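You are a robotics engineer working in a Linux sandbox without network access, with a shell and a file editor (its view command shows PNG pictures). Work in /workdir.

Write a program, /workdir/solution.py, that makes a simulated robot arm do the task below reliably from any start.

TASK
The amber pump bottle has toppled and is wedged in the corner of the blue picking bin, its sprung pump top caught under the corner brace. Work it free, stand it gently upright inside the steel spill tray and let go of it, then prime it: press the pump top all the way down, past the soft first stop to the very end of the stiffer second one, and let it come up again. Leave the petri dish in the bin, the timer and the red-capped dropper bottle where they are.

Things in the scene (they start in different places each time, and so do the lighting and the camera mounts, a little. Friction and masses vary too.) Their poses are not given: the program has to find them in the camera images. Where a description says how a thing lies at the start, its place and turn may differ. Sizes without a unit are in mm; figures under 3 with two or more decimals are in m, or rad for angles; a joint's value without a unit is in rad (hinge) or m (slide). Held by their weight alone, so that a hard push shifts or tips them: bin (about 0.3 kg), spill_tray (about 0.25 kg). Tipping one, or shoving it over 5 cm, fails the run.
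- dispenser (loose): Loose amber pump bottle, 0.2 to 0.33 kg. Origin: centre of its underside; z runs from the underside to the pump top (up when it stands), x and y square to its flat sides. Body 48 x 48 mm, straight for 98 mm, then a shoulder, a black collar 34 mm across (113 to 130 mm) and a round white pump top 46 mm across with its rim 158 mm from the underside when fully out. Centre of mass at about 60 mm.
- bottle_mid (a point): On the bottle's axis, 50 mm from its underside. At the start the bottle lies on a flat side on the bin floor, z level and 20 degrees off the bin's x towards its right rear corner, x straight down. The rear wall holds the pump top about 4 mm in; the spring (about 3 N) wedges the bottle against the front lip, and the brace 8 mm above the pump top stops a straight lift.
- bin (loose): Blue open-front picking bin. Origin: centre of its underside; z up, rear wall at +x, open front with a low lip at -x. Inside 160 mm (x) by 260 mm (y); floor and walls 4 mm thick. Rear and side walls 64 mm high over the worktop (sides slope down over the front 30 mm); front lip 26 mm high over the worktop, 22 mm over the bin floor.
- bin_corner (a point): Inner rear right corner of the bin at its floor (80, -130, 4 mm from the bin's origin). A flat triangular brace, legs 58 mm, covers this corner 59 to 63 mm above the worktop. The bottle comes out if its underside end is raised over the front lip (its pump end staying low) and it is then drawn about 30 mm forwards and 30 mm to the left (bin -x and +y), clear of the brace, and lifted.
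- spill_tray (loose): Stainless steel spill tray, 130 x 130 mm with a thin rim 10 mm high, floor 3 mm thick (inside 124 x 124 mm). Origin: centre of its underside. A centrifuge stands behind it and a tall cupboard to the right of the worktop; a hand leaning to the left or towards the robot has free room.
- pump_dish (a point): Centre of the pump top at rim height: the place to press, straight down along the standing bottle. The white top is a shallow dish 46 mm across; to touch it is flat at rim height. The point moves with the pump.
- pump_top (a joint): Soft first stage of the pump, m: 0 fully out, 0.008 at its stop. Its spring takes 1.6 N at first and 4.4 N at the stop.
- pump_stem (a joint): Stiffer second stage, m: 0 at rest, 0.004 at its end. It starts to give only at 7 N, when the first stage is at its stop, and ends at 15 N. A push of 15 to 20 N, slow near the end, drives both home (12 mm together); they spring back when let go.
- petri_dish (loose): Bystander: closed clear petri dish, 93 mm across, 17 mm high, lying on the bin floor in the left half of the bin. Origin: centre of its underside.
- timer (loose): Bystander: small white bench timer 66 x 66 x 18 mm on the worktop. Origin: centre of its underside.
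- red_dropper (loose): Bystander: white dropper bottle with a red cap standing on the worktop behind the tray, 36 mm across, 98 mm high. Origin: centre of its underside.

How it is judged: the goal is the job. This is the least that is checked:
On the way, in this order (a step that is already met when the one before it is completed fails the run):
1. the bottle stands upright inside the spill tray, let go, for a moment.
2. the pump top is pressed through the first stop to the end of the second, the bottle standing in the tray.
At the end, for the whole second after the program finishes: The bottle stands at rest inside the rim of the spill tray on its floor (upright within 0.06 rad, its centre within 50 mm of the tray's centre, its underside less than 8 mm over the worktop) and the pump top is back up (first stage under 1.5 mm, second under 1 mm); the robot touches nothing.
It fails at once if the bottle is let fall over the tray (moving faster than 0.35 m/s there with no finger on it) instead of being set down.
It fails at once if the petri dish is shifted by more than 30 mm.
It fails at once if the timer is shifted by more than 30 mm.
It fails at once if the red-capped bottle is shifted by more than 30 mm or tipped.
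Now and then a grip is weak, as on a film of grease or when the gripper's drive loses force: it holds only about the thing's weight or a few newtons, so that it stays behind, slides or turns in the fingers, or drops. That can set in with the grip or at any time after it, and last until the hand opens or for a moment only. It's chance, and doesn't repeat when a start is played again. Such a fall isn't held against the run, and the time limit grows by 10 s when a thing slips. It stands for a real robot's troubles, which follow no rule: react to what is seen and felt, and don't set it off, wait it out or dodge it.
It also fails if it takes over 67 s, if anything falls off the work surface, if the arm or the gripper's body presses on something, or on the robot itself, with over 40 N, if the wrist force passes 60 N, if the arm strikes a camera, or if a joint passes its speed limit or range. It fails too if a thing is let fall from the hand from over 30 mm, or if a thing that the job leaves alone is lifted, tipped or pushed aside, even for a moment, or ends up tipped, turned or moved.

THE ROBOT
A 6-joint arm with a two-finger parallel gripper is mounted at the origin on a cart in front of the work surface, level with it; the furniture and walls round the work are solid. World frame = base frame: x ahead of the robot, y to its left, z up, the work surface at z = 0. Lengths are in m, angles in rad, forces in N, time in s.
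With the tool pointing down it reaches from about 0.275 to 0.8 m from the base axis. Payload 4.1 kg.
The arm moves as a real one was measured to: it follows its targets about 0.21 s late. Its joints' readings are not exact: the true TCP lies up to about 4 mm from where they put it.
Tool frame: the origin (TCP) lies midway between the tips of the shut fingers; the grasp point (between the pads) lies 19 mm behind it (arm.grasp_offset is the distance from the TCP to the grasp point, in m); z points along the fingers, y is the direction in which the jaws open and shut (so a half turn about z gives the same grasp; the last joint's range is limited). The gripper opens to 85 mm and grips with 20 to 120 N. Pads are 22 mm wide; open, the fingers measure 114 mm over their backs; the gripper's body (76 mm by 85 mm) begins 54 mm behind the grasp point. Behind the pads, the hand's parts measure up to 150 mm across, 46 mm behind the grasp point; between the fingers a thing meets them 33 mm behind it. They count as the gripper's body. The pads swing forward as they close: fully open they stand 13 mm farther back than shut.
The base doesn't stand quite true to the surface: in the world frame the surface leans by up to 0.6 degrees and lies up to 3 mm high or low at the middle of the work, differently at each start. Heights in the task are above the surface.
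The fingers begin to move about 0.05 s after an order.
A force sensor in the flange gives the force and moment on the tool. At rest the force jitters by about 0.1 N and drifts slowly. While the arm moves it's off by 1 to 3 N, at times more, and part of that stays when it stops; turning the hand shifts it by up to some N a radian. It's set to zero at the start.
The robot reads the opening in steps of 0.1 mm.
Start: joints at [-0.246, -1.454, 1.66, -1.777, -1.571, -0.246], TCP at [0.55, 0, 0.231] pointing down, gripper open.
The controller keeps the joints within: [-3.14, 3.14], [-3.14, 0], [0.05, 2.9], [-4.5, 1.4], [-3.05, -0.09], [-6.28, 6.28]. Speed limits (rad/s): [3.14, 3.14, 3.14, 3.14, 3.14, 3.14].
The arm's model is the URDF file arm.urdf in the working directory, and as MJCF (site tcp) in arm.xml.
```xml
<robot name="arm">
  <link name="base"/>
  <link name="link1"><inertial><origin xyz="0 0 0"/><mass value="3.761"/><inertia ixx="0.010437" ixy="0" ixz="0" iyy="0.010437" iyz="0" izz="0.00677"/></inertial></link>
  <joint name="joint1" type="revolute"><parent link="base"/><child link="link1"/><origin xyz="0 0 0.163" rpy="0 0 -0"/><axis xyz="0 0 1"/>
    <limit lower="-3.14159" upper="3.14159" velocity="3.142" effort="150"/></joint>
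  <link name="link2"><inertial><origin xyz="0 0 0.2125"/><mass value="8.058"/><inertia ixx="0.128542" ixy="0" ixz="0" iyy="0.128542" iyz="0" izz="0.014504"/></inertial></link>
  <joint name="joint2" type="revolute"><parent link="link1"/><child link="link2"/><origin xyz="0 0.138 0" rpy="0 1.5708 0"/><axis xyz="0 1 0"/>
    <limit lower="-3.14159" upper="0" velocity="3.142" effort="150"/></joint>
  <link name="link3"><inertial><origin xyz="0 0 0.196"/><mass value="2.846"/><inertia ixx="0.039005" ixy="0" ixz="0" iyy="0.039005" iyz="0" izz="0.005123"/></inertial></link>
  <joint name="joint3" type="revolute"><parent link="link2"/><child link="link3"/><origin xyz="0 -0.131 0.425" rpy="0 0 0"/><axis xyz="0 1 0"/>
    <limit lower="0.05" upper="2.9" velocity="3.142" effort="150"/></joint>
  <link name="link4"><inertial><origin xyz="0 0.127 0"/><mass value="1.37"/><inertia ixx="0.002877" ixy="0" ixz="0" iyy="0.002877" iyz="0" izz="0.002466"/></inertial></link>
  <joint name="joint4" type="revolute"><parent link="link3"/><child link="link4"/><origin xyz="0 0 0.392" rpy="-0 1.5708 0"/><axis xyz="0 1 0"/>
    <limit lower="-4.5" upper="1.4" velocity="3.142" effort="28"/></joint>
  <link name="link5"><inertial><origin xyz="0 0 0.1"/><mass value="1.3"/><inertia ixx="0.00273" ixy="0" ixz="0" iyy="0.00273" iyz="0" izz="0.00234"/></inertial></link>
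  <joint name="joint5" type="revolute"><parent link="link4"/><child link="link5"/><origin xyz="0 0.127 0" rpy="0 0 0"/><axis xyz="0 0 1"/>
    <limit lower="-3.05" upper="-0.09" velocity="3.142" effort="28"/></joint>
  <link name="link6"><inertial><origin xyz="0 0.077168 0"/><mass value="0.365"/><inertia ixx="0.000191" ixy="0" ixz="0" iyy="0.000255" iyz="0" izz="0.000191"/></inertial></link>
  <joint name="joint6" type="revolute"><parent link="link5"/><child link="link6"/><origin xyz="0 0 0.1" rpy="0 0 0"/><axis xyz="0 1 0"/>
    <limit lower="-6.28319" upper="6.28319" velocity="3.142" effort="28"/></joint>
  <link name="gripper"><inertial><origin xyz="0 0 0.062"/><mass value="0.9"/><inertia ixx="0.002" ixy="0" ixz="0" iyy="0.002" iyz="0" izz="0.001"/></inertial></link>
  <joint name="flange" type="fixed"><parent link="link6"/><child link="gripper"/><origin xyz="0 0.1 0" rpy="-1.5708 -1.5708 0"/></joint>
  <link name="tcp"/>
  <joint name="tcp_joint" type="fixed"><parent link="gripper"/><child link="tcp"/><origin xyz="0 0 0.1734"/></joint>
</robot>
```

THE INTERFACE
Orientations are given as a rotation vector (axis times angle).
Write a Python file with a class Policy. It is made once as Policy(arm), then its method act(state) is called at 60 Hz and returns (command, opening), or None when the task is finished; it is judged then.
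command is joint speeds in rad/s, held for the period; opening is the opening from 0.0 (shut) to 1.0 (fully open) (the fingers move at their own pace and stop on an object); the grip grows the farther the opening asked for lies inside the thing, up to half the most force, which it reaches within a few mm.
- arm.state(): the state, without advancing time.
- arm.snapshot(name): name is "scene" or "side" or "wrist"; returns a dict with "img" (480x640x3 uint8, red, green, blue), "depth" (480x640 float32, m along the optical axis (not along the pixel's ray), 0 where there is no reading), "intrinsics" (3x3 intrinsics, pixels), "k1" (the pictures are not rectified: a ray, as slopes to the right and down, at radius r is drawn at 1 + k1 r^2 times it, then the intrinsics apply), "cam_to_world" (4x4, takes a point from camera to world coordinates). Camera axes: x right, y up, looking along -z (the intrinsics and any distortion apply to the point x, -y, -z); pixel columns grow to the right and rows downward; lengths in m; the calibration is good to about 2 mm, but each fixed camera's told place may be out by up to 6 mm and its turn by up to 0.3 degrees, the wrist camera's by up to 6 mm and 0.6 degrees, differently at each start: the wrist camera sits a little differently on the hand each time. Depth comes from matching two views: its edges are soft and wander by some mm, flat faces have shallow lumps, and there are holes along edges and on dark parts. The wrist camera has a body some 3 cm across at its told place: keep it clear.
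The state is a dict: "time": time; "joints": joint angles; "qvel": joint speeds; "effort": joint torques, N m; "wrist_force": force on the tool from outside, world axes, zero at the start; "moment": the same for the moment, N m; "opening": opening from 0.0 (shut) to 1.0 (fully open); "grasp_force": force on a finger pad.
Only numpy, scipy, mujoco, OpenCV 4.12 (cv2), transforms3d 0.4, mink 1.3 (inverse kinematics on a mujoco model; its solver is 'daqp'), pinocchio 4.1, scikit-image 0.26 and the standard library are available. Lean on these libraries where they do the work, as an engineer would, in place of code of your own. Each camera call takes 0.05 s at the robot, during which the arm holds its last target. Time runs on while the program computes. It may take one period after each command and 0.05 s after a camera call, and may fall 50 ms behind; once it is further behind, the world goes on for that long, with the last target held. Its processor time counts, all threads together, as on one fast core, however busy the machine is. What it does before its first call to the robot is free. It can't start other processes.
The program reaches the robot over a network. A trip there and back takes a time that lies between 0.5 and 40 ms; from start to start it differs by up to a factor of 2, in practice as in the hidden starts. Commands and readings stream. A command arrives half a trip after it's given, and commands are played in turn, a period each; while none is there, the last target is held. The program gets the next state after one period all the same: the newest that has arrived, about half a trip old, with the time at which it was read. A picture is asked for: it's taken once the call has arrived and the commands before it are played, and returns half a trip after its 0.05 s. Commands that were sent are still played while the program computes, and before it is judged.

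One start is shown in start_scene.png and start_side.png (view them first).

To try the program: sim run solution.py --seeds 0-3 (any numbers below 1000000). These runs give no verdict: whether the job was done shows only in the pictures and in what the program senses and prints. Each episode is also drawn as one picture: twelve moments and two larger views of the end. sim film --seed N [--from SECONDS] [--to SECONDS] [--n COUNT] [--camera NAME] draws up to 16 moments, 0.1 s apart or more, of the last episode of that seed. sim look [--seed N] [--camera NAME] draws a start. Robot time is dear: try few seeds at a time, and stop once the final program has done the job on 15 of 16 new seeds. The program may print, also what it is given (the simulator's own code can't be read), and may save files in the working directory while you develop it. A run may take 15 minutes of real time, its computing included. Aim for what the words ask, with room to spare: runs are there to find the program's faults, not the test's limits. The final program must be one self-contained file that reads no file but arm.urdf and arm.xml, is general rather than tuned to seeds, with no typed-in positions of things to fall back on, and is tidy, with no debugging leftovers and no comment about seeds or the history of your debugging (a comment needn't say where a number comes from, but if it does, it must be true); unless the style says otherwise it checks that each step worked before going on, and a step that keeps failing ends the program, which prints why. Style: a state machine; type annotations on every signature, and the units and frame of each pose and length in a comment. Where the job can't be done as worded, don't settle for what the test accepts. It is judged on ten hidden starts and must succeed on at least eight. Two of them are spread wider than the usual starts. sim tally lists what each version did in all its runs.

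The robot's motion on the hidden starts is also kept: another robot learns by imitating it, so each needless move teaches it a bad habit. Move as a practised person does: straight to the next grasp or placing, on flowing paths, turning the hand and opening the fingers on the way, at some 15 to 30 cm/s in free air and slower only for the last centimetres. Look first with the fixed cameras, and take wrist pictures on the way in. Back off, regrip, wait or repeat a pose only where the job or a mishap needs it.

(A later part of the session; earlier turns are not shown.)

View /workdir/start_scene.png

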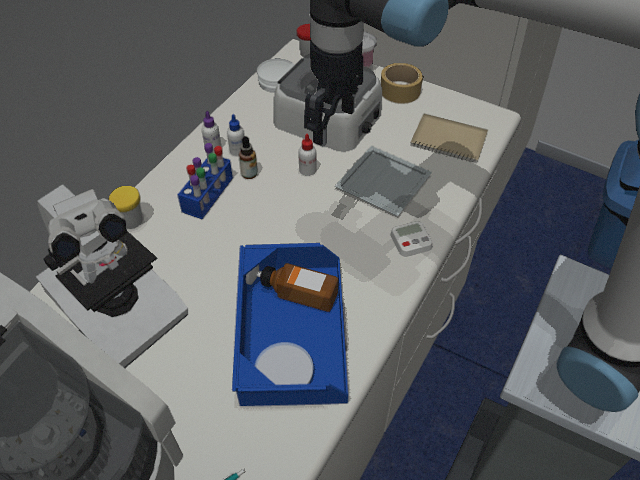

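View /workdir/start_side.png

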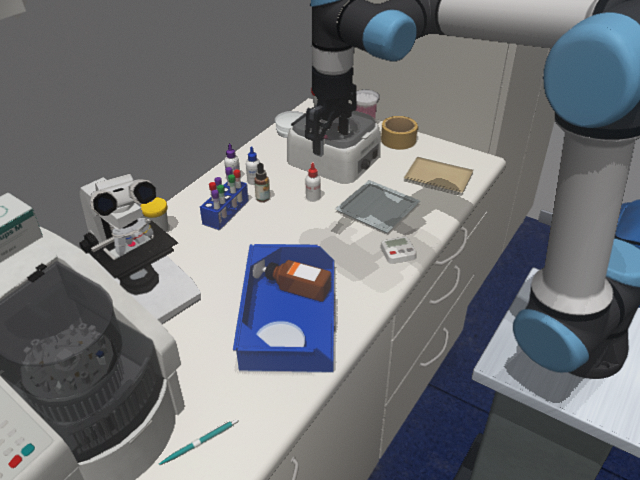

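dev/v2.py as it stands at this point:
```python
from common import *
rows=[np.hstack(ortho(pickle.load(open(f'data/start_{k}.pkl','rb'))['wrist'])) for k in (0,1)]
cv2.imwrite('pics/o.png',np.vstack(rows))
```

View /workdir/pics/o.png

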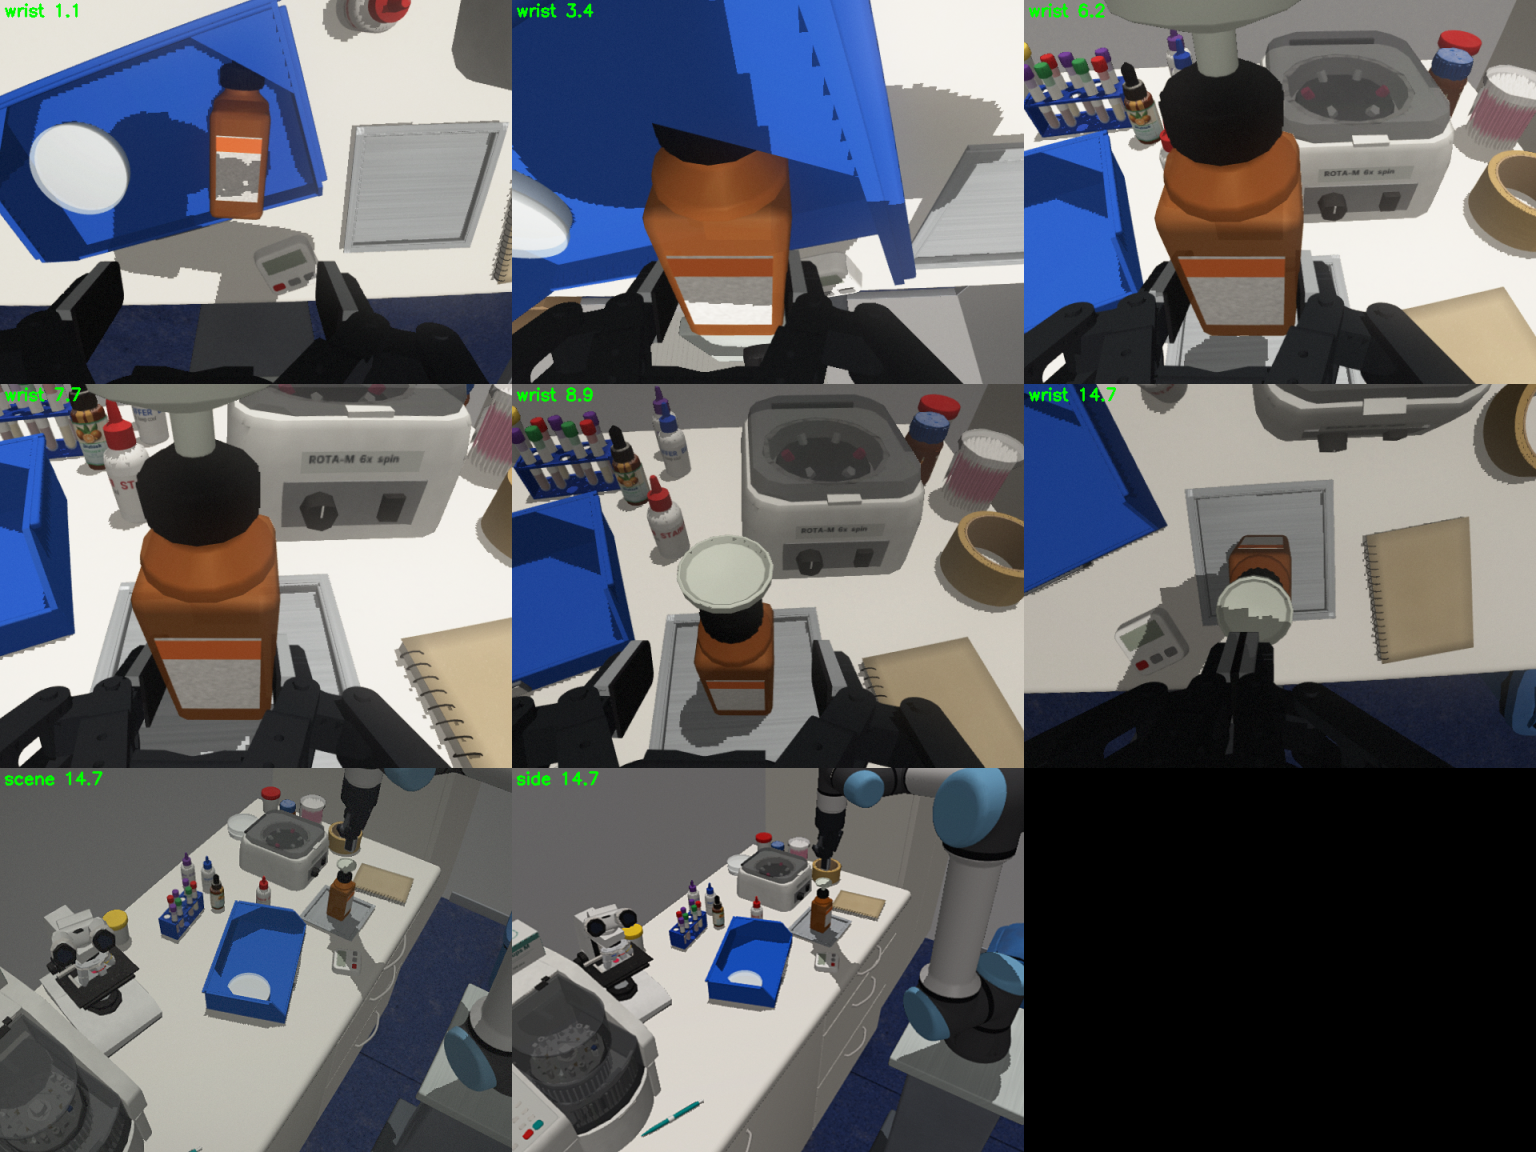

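```bash
cd /workdir; sim film --seed 1 --from 2.5 --to 4.7 --n 12 --camera side; cat > dev/t3.py <<'E'
import sys,time,pickle,glob
exec(open('solution.py').read())
np.set_printoptions(precision=4,suppress=True,linewidth=200)
K=Kinematics(0.0187)
L=pickle.load(open('data/run_0.pkl','rb'))
S=L['shots']
for ii in ((0,1),(-2,-1)):
    B=find_bin([View(S[i][2],S[i][2]['cam_to_world']) for i in ii],L['plane']);print(B[:3,3],np.arctan2(B[1,0],B[0,0]))
d=pickle.load(open('data/start_4.pkl','rb'));q=d['state']['joints'];hand=K.hand(q);v0=hand_vector(hand,0)
V=[View(d[n],d[n]['cam_to_world']) for n in ('scene','side','wrist')]
e=wrist_camera_error(V[2],hand);T=make_pose(hand[:3,:3]@e)@d['wrist']['cam_to_world'];W=View(d['wrist'],T)
pl=fit_worktop(W);b=track_bottle(W,find_bottle(V[:2]));B=track_bin(W,find_bin(V[:2],pl))
maps=[height_map(v) for v in (W,V[0],V[1])];tr=find_tray(maps[0],pl)
cols=obstacle_columns(maps,pl,B,b);cell=Workcell(K,pl,cols);cell.put_bin(B)
g=plan_grasp(cell,b,way_out(b,B),v0,q);print(g[:3,3],hand_vector(b@g,0))
for h in np.arange(-2,1.2,.15):
    v=hand_vector(make_pose(tr[:3,3]+.003*UP,(0,0,h))@g,h);o=[]
    for vv in (v,backed_off(v,.04)):
        gp,j=cell.gaps([vv],q,.072);c=cell.data.contact
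        o+=[gp[0].round(4).item(),(c.geom[c.dist.argmin()]-len(cols)).tolist() if len(c.dist) else 0, c.pos[c.dist.argmin()] if len(c.dist) else 0]
    print(round(h,2),o)
im=np.zeros((640,1000,3),np.uint8)
for x,y,z in cols: cv2.rectangle(im,(int((.52-y-.008)*1000),int((.92-x-.008)*1000)),(int((.52-y+.008)*1000),int((.92-x+.008)*1000)),[int(c) for c in cv2.applyColorMap(np.uint8([[min(z*1500,255)]]),cv2.COLORMAP_TURBO)[0,0]],-1)
for P,pts in ((B,BIN_CORNERS),(tr,np.array([[a,c,0] for a in(-.065,.065) for c in (-.065,.065)]))):
    p=transform(P,pts);cv2.polylines(im,[cv2.convexHull(np.int32(np.c_[.52-p[:,1],.92-p[:,0]]*1000))],True,(255,255,255))
cv2.imwrite('pics/o.png',im)
d=pickle.load(open('data/start_2.pkl','rb'));W=View(d['wrist'],d['wrist']['cam_to_world'])
p=blobs(W.amber,30)[0];print(W.dark[grow(p,5)].mean(), d['wrist']['img'][260,150], d['wrist']['img'][250,160],d['wrist']['img'][270,230])
E
python dev/t3.py
```

View /workdir/pics/o.png

```text
picture: /workdir/pics/part_0_1.png
[ 0.562   0.0712 -0.001 ] 0.268559763615838
[ 0.5749  0.069  -0.0012] 0.3580962478507325
[-0.017  0.     0.045] [ 0.4879  0.0706  0.0452 -0.1092  0.3155  0.0175]
-2.0 [-0.0181, [11, 4], array([0.6921, 0.0598, 0.1807]), -0.0123, [11, 4], array([0.6921, 0.0598, 0.1807])]
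-1.85 [-0.0296, [11, 4], array([0.6624, 0.0641, 0.1334]), -0.0267, [11, 4], array([0.6634, 0.0676, 0.175 ])]
-1.7 [-0.0201, [11, 4], array([0.6356, 0.0916, 0.1424]), -0.0272, [11, 4], array([0.6338, 0.0711, 0.1718])]
-1.55 [-0.0217, [10, 14], array([0.6117, 0.0373, 0.0565]), -0.0217, [10, 14], array([0.6123, 0.0375, 0.056 ])]
-1.4 [-0.0267, [10, 14], array([0.6128, 0.0375, 0.0511]), -0.0267, [10, 14], array([0.6127, 0.0375, 0.0511])]
-1.25 [-0.0448, [5, 16], array([0.4439, 0.0578, 0.032 ]), -0.0234, [10, 17], array([0.5939, 0.0404, 0.0517])]
-1.1 [-0.0501, [5, 16], array([0.4676, 0.0065, 0.0494]), -0.0244, [10, 16], array([0.5504, 0.0142, 0.059 ])]
-0.95 [-0.0436, [5, 15], array([0.5572, 0.0308, 0.053 ]), -0.0374, [6, 15], array([0.417 , 0.1606, 0.0087])]
-0.8 [-0.0409, [6, 15], array([0.6107, 0.034 , 0.0623]), -0.0275, [5, -368], array([ 0.3849, -0.0168,  0.0051])]
-0.65 [-0.0435, [5, -376], array([ 0.3861, -0.0651,  0.0178]), -0.0318, [5, -381], array([ 0.3537, -0.0322,  0.0049])]
-0.5 [-0.045, [5, -381], array([ 0.3529, -0.048 , -0.0018]), -1.0, [5, -381], array([ 0.3529, -0.048 , -0.0018])]
-0.35 [-1.0, [5, -381], array([ 0.3529, -0.048 , -0.0018]), -1.0, [5, -381], array([ 0.3529, -0.048 , -0.0018])]
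-0.2 [-1.0, [5, -381], array([ 0.3529, -0.048 , -0.0018]), -1.0, [5, -381], array([ 0.3529, -0.048 , -0.0018])]
-0.05 [-0.0416, [6, -381], array([ 0.3708, -0.0403,  0.0164]), -1.0, [6, -381], array([ 0.3708, -0.0403,  0.0164])]
0.1 [-0.0382, [6, -383], array([ 0.4948, -0.1792,  0.0765]), -0.016, [-386, 6], array([ 0.3028, -0.0826, -0.0096])]
0.25 [-0.0283, [6, -384], array([ 0.5027, -0.1899,  0.0773]), -0.0096, [-386, 6], array([ 0.3044, -0.1154, -0.0064])]
0.4 [-0.0152, [-386, 6], array([ 0.5128, -0.1916,  0.0773]), -0.0129, [-325, 8], array([ 0.522 , -0.1945,  0.0784])]
0.55 [-0.0154, [10, -324], array([ 0.5132, -0.1812,  0.0644]), -0.0192, [-314, 8], array([ 0.5358, -0.197 ,  0.0784])]
0.7 [-0.0335, [10, -325], array([ 0.6045, -0.2037,  0.0642]), -0.0335, [10, -325], array([ 0.5228, -0.2048,  0.0912])]
0.85 [-0.046, [10, -314], array([ 0.6007, -0.1894,  0.0778]), -0.046, [10, -314], array([ 0.5453, -0.2072,  0.0876])]
1.0 [-0.04, [10, -315], array([ 0.6393, -0.2042,  0.0809]), -0.04, [10, -315], array([ 0.5341, -0.2214,  0.0757])]
1.15 [-0.0318, [-266, 8], array([ 0.6211, -0.2227,  0.0619]), -0.0343, [-281, 8], array([ 0.617 , -0.2237,  0.0784])]
0.09728656518861681 [ 36  74 155] [66 41 28] [ 41  76 157]
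```

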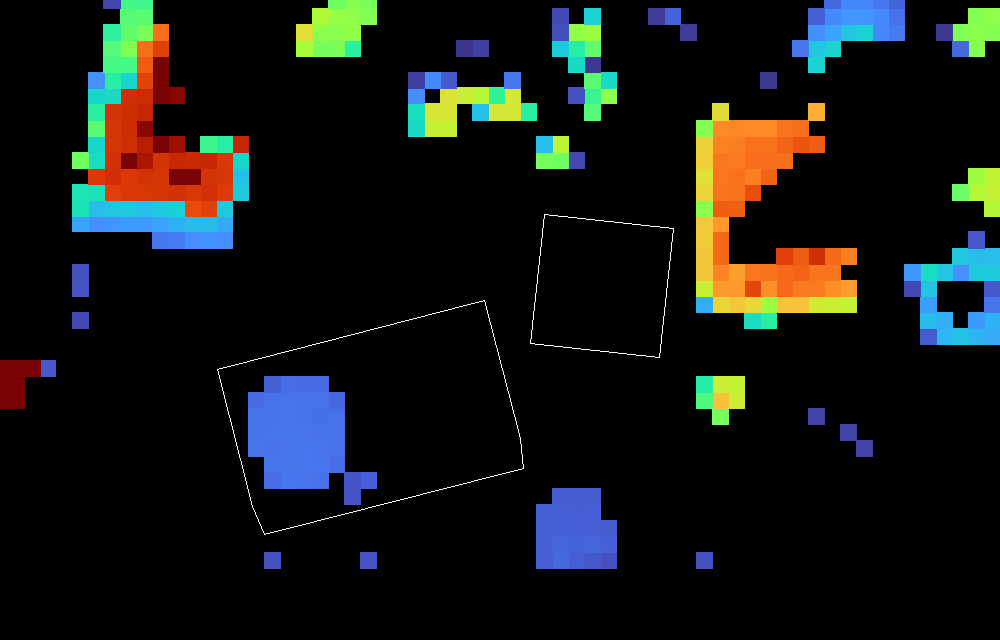

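View /workdir/pics/part_0_1.png

```bash
cd /workdir; python - <<'E'
import pickle,numpy as np
exec(open('solution.py').read())
L=pickle.load(open('data/run_0.pkl','rb'))
B=L['shots'][4][5]
for n,t,s,held,b,_ in L['shots'][3:]:
    if n!='wrist':continue
    h=s['cam_to_world']@np.linalg.inv(L['mount']);v=View(s,h@L['err']@L['mount'])
    B2=track_bin(v,B);print(t,B2[:3,3],np.arctan2(B2[1,0],B2[0,0]),B2 is B)
E
```

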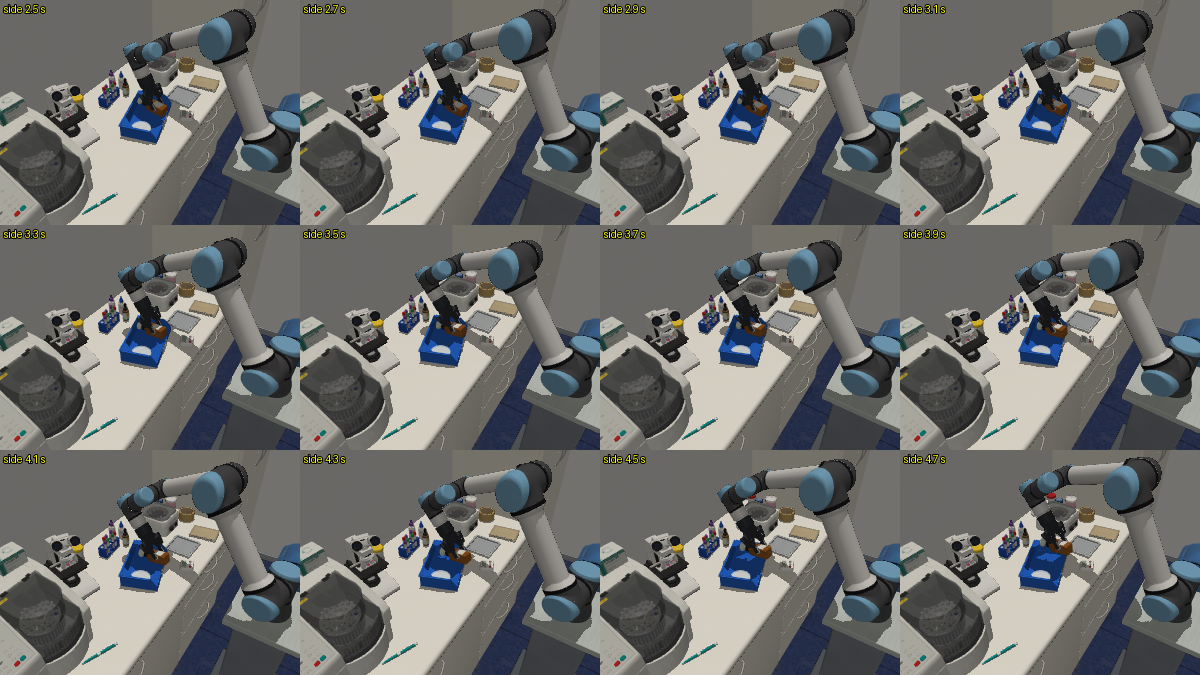

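```text
1.0917 [ 0.55896604  0.07116978 -0.00100994] 0.272667972038189 False
3.375 [ 0.56981472  0.06955419 -0.00104674] 0.3256599119195273 False
6.1917 [ 0.56822282  0.06956755 -0.0010447 ] 0.35325345422080817 False
7.6917 [ 0.57207261  0.0709808  -0.0010797 ] 0.3559146315824335 False
8.8917 [ 0.57113637  0.07112124 -0.00107296] 0.35113714413067537 False
14.6583 [ 0.56977932  0.07031036 -0.00104572] 0.35668297475280747 False
```

```bash
cd /workdir; cat > dev/replica.py <<'E'
import sys
exec(open('solution.py').read())
np.set_printoptions(precision=1,suppress=True,linewidth=200)
def build(mt,mb):
    c,s=np.cos(np.radians(20)),np.sin(np.radians(20))
    R=np.array([[0,0,-1],[ -s,-c,0],[c,-s,0]]).T; R[:,1]=np.cross(R[:,2],R[:,0])
    P=np.eye(4);P[:3,:3]=R;P[:3,3]=[-.0717,-.0525,.028]
    q=np.zeros(4);mujoco.mju_mat2Quat(q,R.ravel());f=lambda a:' '.join(map(str,a))
    x=f'''<mujoco><option timestep="0.001" cone="elliptic" impratio="10" integrator="implicitfast"/><default><geom solref="0.004 1" friction="{mb}"/></default>
    <asset><mesh name="br" vertex=".08 -.13 .059 .022 -.13 .059 .08 -.072 .059 .08 -.13 .063 .022 -.13 .063 .08 -.072 .063"/></asset>
    <worldbody><geom type="plane" size="1 1 1" priority="1" friction="{mt}"/>
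    <body name="bin"><freejoint/><geom type="box" size=".084 .134 .002" pos="0 0 .002" mass=".17"/><geom type="box" size=".002 .134 .03" pos=".082 0 .034" mass=".06"/>
    <geom type="box" size=".002 .134 .011" pos="-.082 0 .015" mass=".02"/><geom type="box" size=".07 .002 .03" pos=".01 .132 .034" mass=".025"/><geom type="box" size=".07 .002 .03" pos=".01 -.132 .034" mass=".025"/><geom type="mesh" mesh="br" mass=".002"/></body>
    <body name="dish" pos="0 .065 .0125"><freejoint/><geom type="cylinder" size=".0465 .0085" mass=".02"/></body>
    <body name="m" mocap="true" pos="{f(P[:3,3])}" quat="{f(q)}"/>
    <body name="b" pos="{f(P[:3,3])}" quat="{f(q)}"><freejoint/><geom type="box" size=".024 .024 .049" pos="0 0 .049" mass=".26"/><geom type="cylinder" size=".017 .016" pos="0 0 .114" mass=".01"/>
     <body><joint type="slide" axis="0 0 -1" range="0 .004" stiffness="2000" springref="-.0035" damping="5" armature=".05" solreflimit="0.004 1"/><geom size=".003" pos="0 0 .135" mass=".005" contype="0" conaffinity="0"/>
     <body><joint type="slide" axis="0 0 -1" range="0 .008" stiffness="350" springref="-.00457" damping="{DAMP}" armature=".02" solreflimit="0.004 1"/><geom type="cylinder" size=".023 .003" pos="0 0 .155" mass=".005"/></body></body></body>
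    </worldbody><contact><exclude body1="b" body2="m"/></contact><equality><weld body1="m" body2="b" solref="0.004 1" solimp=".99 .999 .001"/></equality></mujoco>'''
    m=mujoco.MjModel.from_xml_string(x);d=mujoco.MjData(m);d.qpos[-1]=.0048
    return m,d,P
DAMP=2
def run(mt,mb,yaw,fwd,lead,T=.9,up=.0015):
    m,d,P=build(mt,mb);piv=transform(P,(.023,0,.153));hinge=np.cross(UP,P[:3,2])
    mj=lambda t,a,b:(lambda s:s**3*(10-15*s+6*s*s))(np.clip((t-a)/b,0,1))
    mx=0;tl=0
    for i in range(int((2.2+lead)*1000)):
        t=i/1000-.1;a=mj(t,lead,T);b=mj(t,0,T);c=mj(t,lead+T-.1,.7)
        X=make_pose(piv+up*UP*max(a,b)+np.array([-fwd*a,0,0])+c*np.array([-.031,.031,.002]))@make_pose(rotvec=-np.radians(yaw)*b*UP)@make_pose(rotvec=hinge*.22*a)@make_pose(-piv)@P
        d.mocap_pos[0]=X[:3,3];mujoco.mju_mat2Quat(d.mocap_quat[0],X[:3,:3].ravel());mujoco.mj_step(m,d)
        tl=max(tl,np.arccos(min(1,d.xmat[1][8])));mx=max(mx,np.linalg.norm(d.xpos[2]-[0,.065,.0125]))
    return np.array([*(d.xpos[1][:2]*1000),np.degrees(np.arctan2(d.xmat[1][3],d.xmat[1][0])),np.degrees(tl),mx*1000])
if __name__=='__main__':
  for yaw,fwd,lead in [(0,0,0),(0,.005,0),(0,.01,0),(8,0,0),(14,0,0),(14,.004,0),(14,0,.2),(18,0,0),(18,.003,0),(18,0,.2),(14,0,.5)]:
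    print(yaw,fwd,lead,*[run(mt,mb,yaw,fwd,lead) for mt,mb in ((.3,.3),(.5,.3),(.5,.5),(.8,.5),(.8,.8),(.4,.6))])
E
python dev/replica.py
```

```text
0 0 0 [-30.4  29.6  -0.4  11.2  42.9] [-24.4  23.5  -5.1  11.2  30.9] [-30.6  30.   -0.1  11.1  43.1] [-29.2  28.6  -1.2  11.   37.7] [-30.7  29.8  -0.   11.2  42.9] [-30.8  30.2   0.1  11.2  44.3]
0 0.005 0 [-34.9  29.7  -0.7  11.2  45.6] [-27.7  22.1  -6.5  11.4  30.9] [-35.5  30.   -0.2  11.1  46.2] [-34.   28.4  -1.3  11.1  40.2] [-35.8  29.8   0.   11.2  46.1] [-35.8  30.2   0.   11.2  47.5]
0 0.01 0 [-39.9  29.7  -0.8  11.3  49.1] [-32.1  21.5  -7.   11.4  32.7] [-40.6  30.   -0.2  11.1  49.6] [-38.9  28.4  -1.4  11.1  42.9] [-40.8  29.8   0.   11.3  49.6] [-40.8  30.2   0.1  11.2  51.1]
8 0 0 [12.1 -4.9  4.   0.   7.1] [ 8.9 -3.5  3.   0.   5.4] [ 9.3 -4.5  2.7  2.7  5.7] [ 7.  -4.1  2.8  1.8  3.8] [-18.   35.8  -6.5  10.7  39.3] [-17.2  38.4  -6.9  11.   41.6]
14 0 0 [ 9.6 -3.7  2.9  0.   7. ] [ 8.8 -3.9  3.2  0.   6.2] [ 9.9 -3.9  2.5  0.1  7.2] [ 8.1 -4.   3.   0.   5.7] [ -7.   40.9 -11.9  10.6  43.1] [ -5.4  43.8 -12.7  11.   46.2]
14 0.004 0 [ 7.9 -3.5  2.6  0.   5.4] [ 6.3 -2.8  2.2  0.   4.3] [ 6.9 -2.9  1.9  0.1  4.8] [ 5.6 -2.8  2.   0.   3.6] [-10.9  40.9 -12.   10.6  42.5] [ -9.3  43.8 -12.7  11.   45.4]
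14 0 0.2 [10.  -2.8  2.4  0.   7.8] [ 9.  -3.5  3.   0.   6.8] [10.1 -3.3  2.3  0.   7.9] [ 7.8 -3.3  2.6  0.   5.8] [ 8.7 -2.7  1.6  0.   7. ] [ -4.6  43.9 -13.3  11.2  46.9]
18 0 0 [10.  -3.7  2.9  0.   7.5] [ 9.4 -3.9  3.2  0.   7. ] [10.7 -3.7  2.4  0.   8.3] [ 8.7 -4.2  3.1  0.   6.4] [ -0.7  42.7 -14.7   9.5  48.8] [  3.   46.7 -16.7  11.   57.3]
18 0.003 0 [ 8.1 -2.8  2.2  0.   6.1] [ 7.4 -3.2  2.6  0.   5.7] [ 8.7 -2.9  1.8  0.   6.6] [ 6.7 -3.3  2.4  0.   4.8] [ -3.4  43.  -14.9   9.6  46.9] [ -0.1  46.8 -16.7  11.   54.4]
18 0 0.2 [10.4 -3.   2.6  0.   8.1] [ 9.5 -3.6  3.1  0.   7.2] [10.7 -3.4  2.4  0.   8.6] [ 8.3 -3.5  2.7  0.   6.2] [ 8.5 -3.5  1.9  0.   6.9] [  3.7  46.7 -17.3  11.1  58.8]
14 0 0.5 [10.1 -2.5  2.4  0.   7.9] [ 9.  -3.6  3.1  0.   6.6] [10.1 -3.2  2.3  0.   8.2] [ 8.3 -3.4  2.6  0.   6.3] [ 9.3 -3.6  2.   0.   7.7] [ -4.3  43.8 -13.5  11.2  47.3]
```

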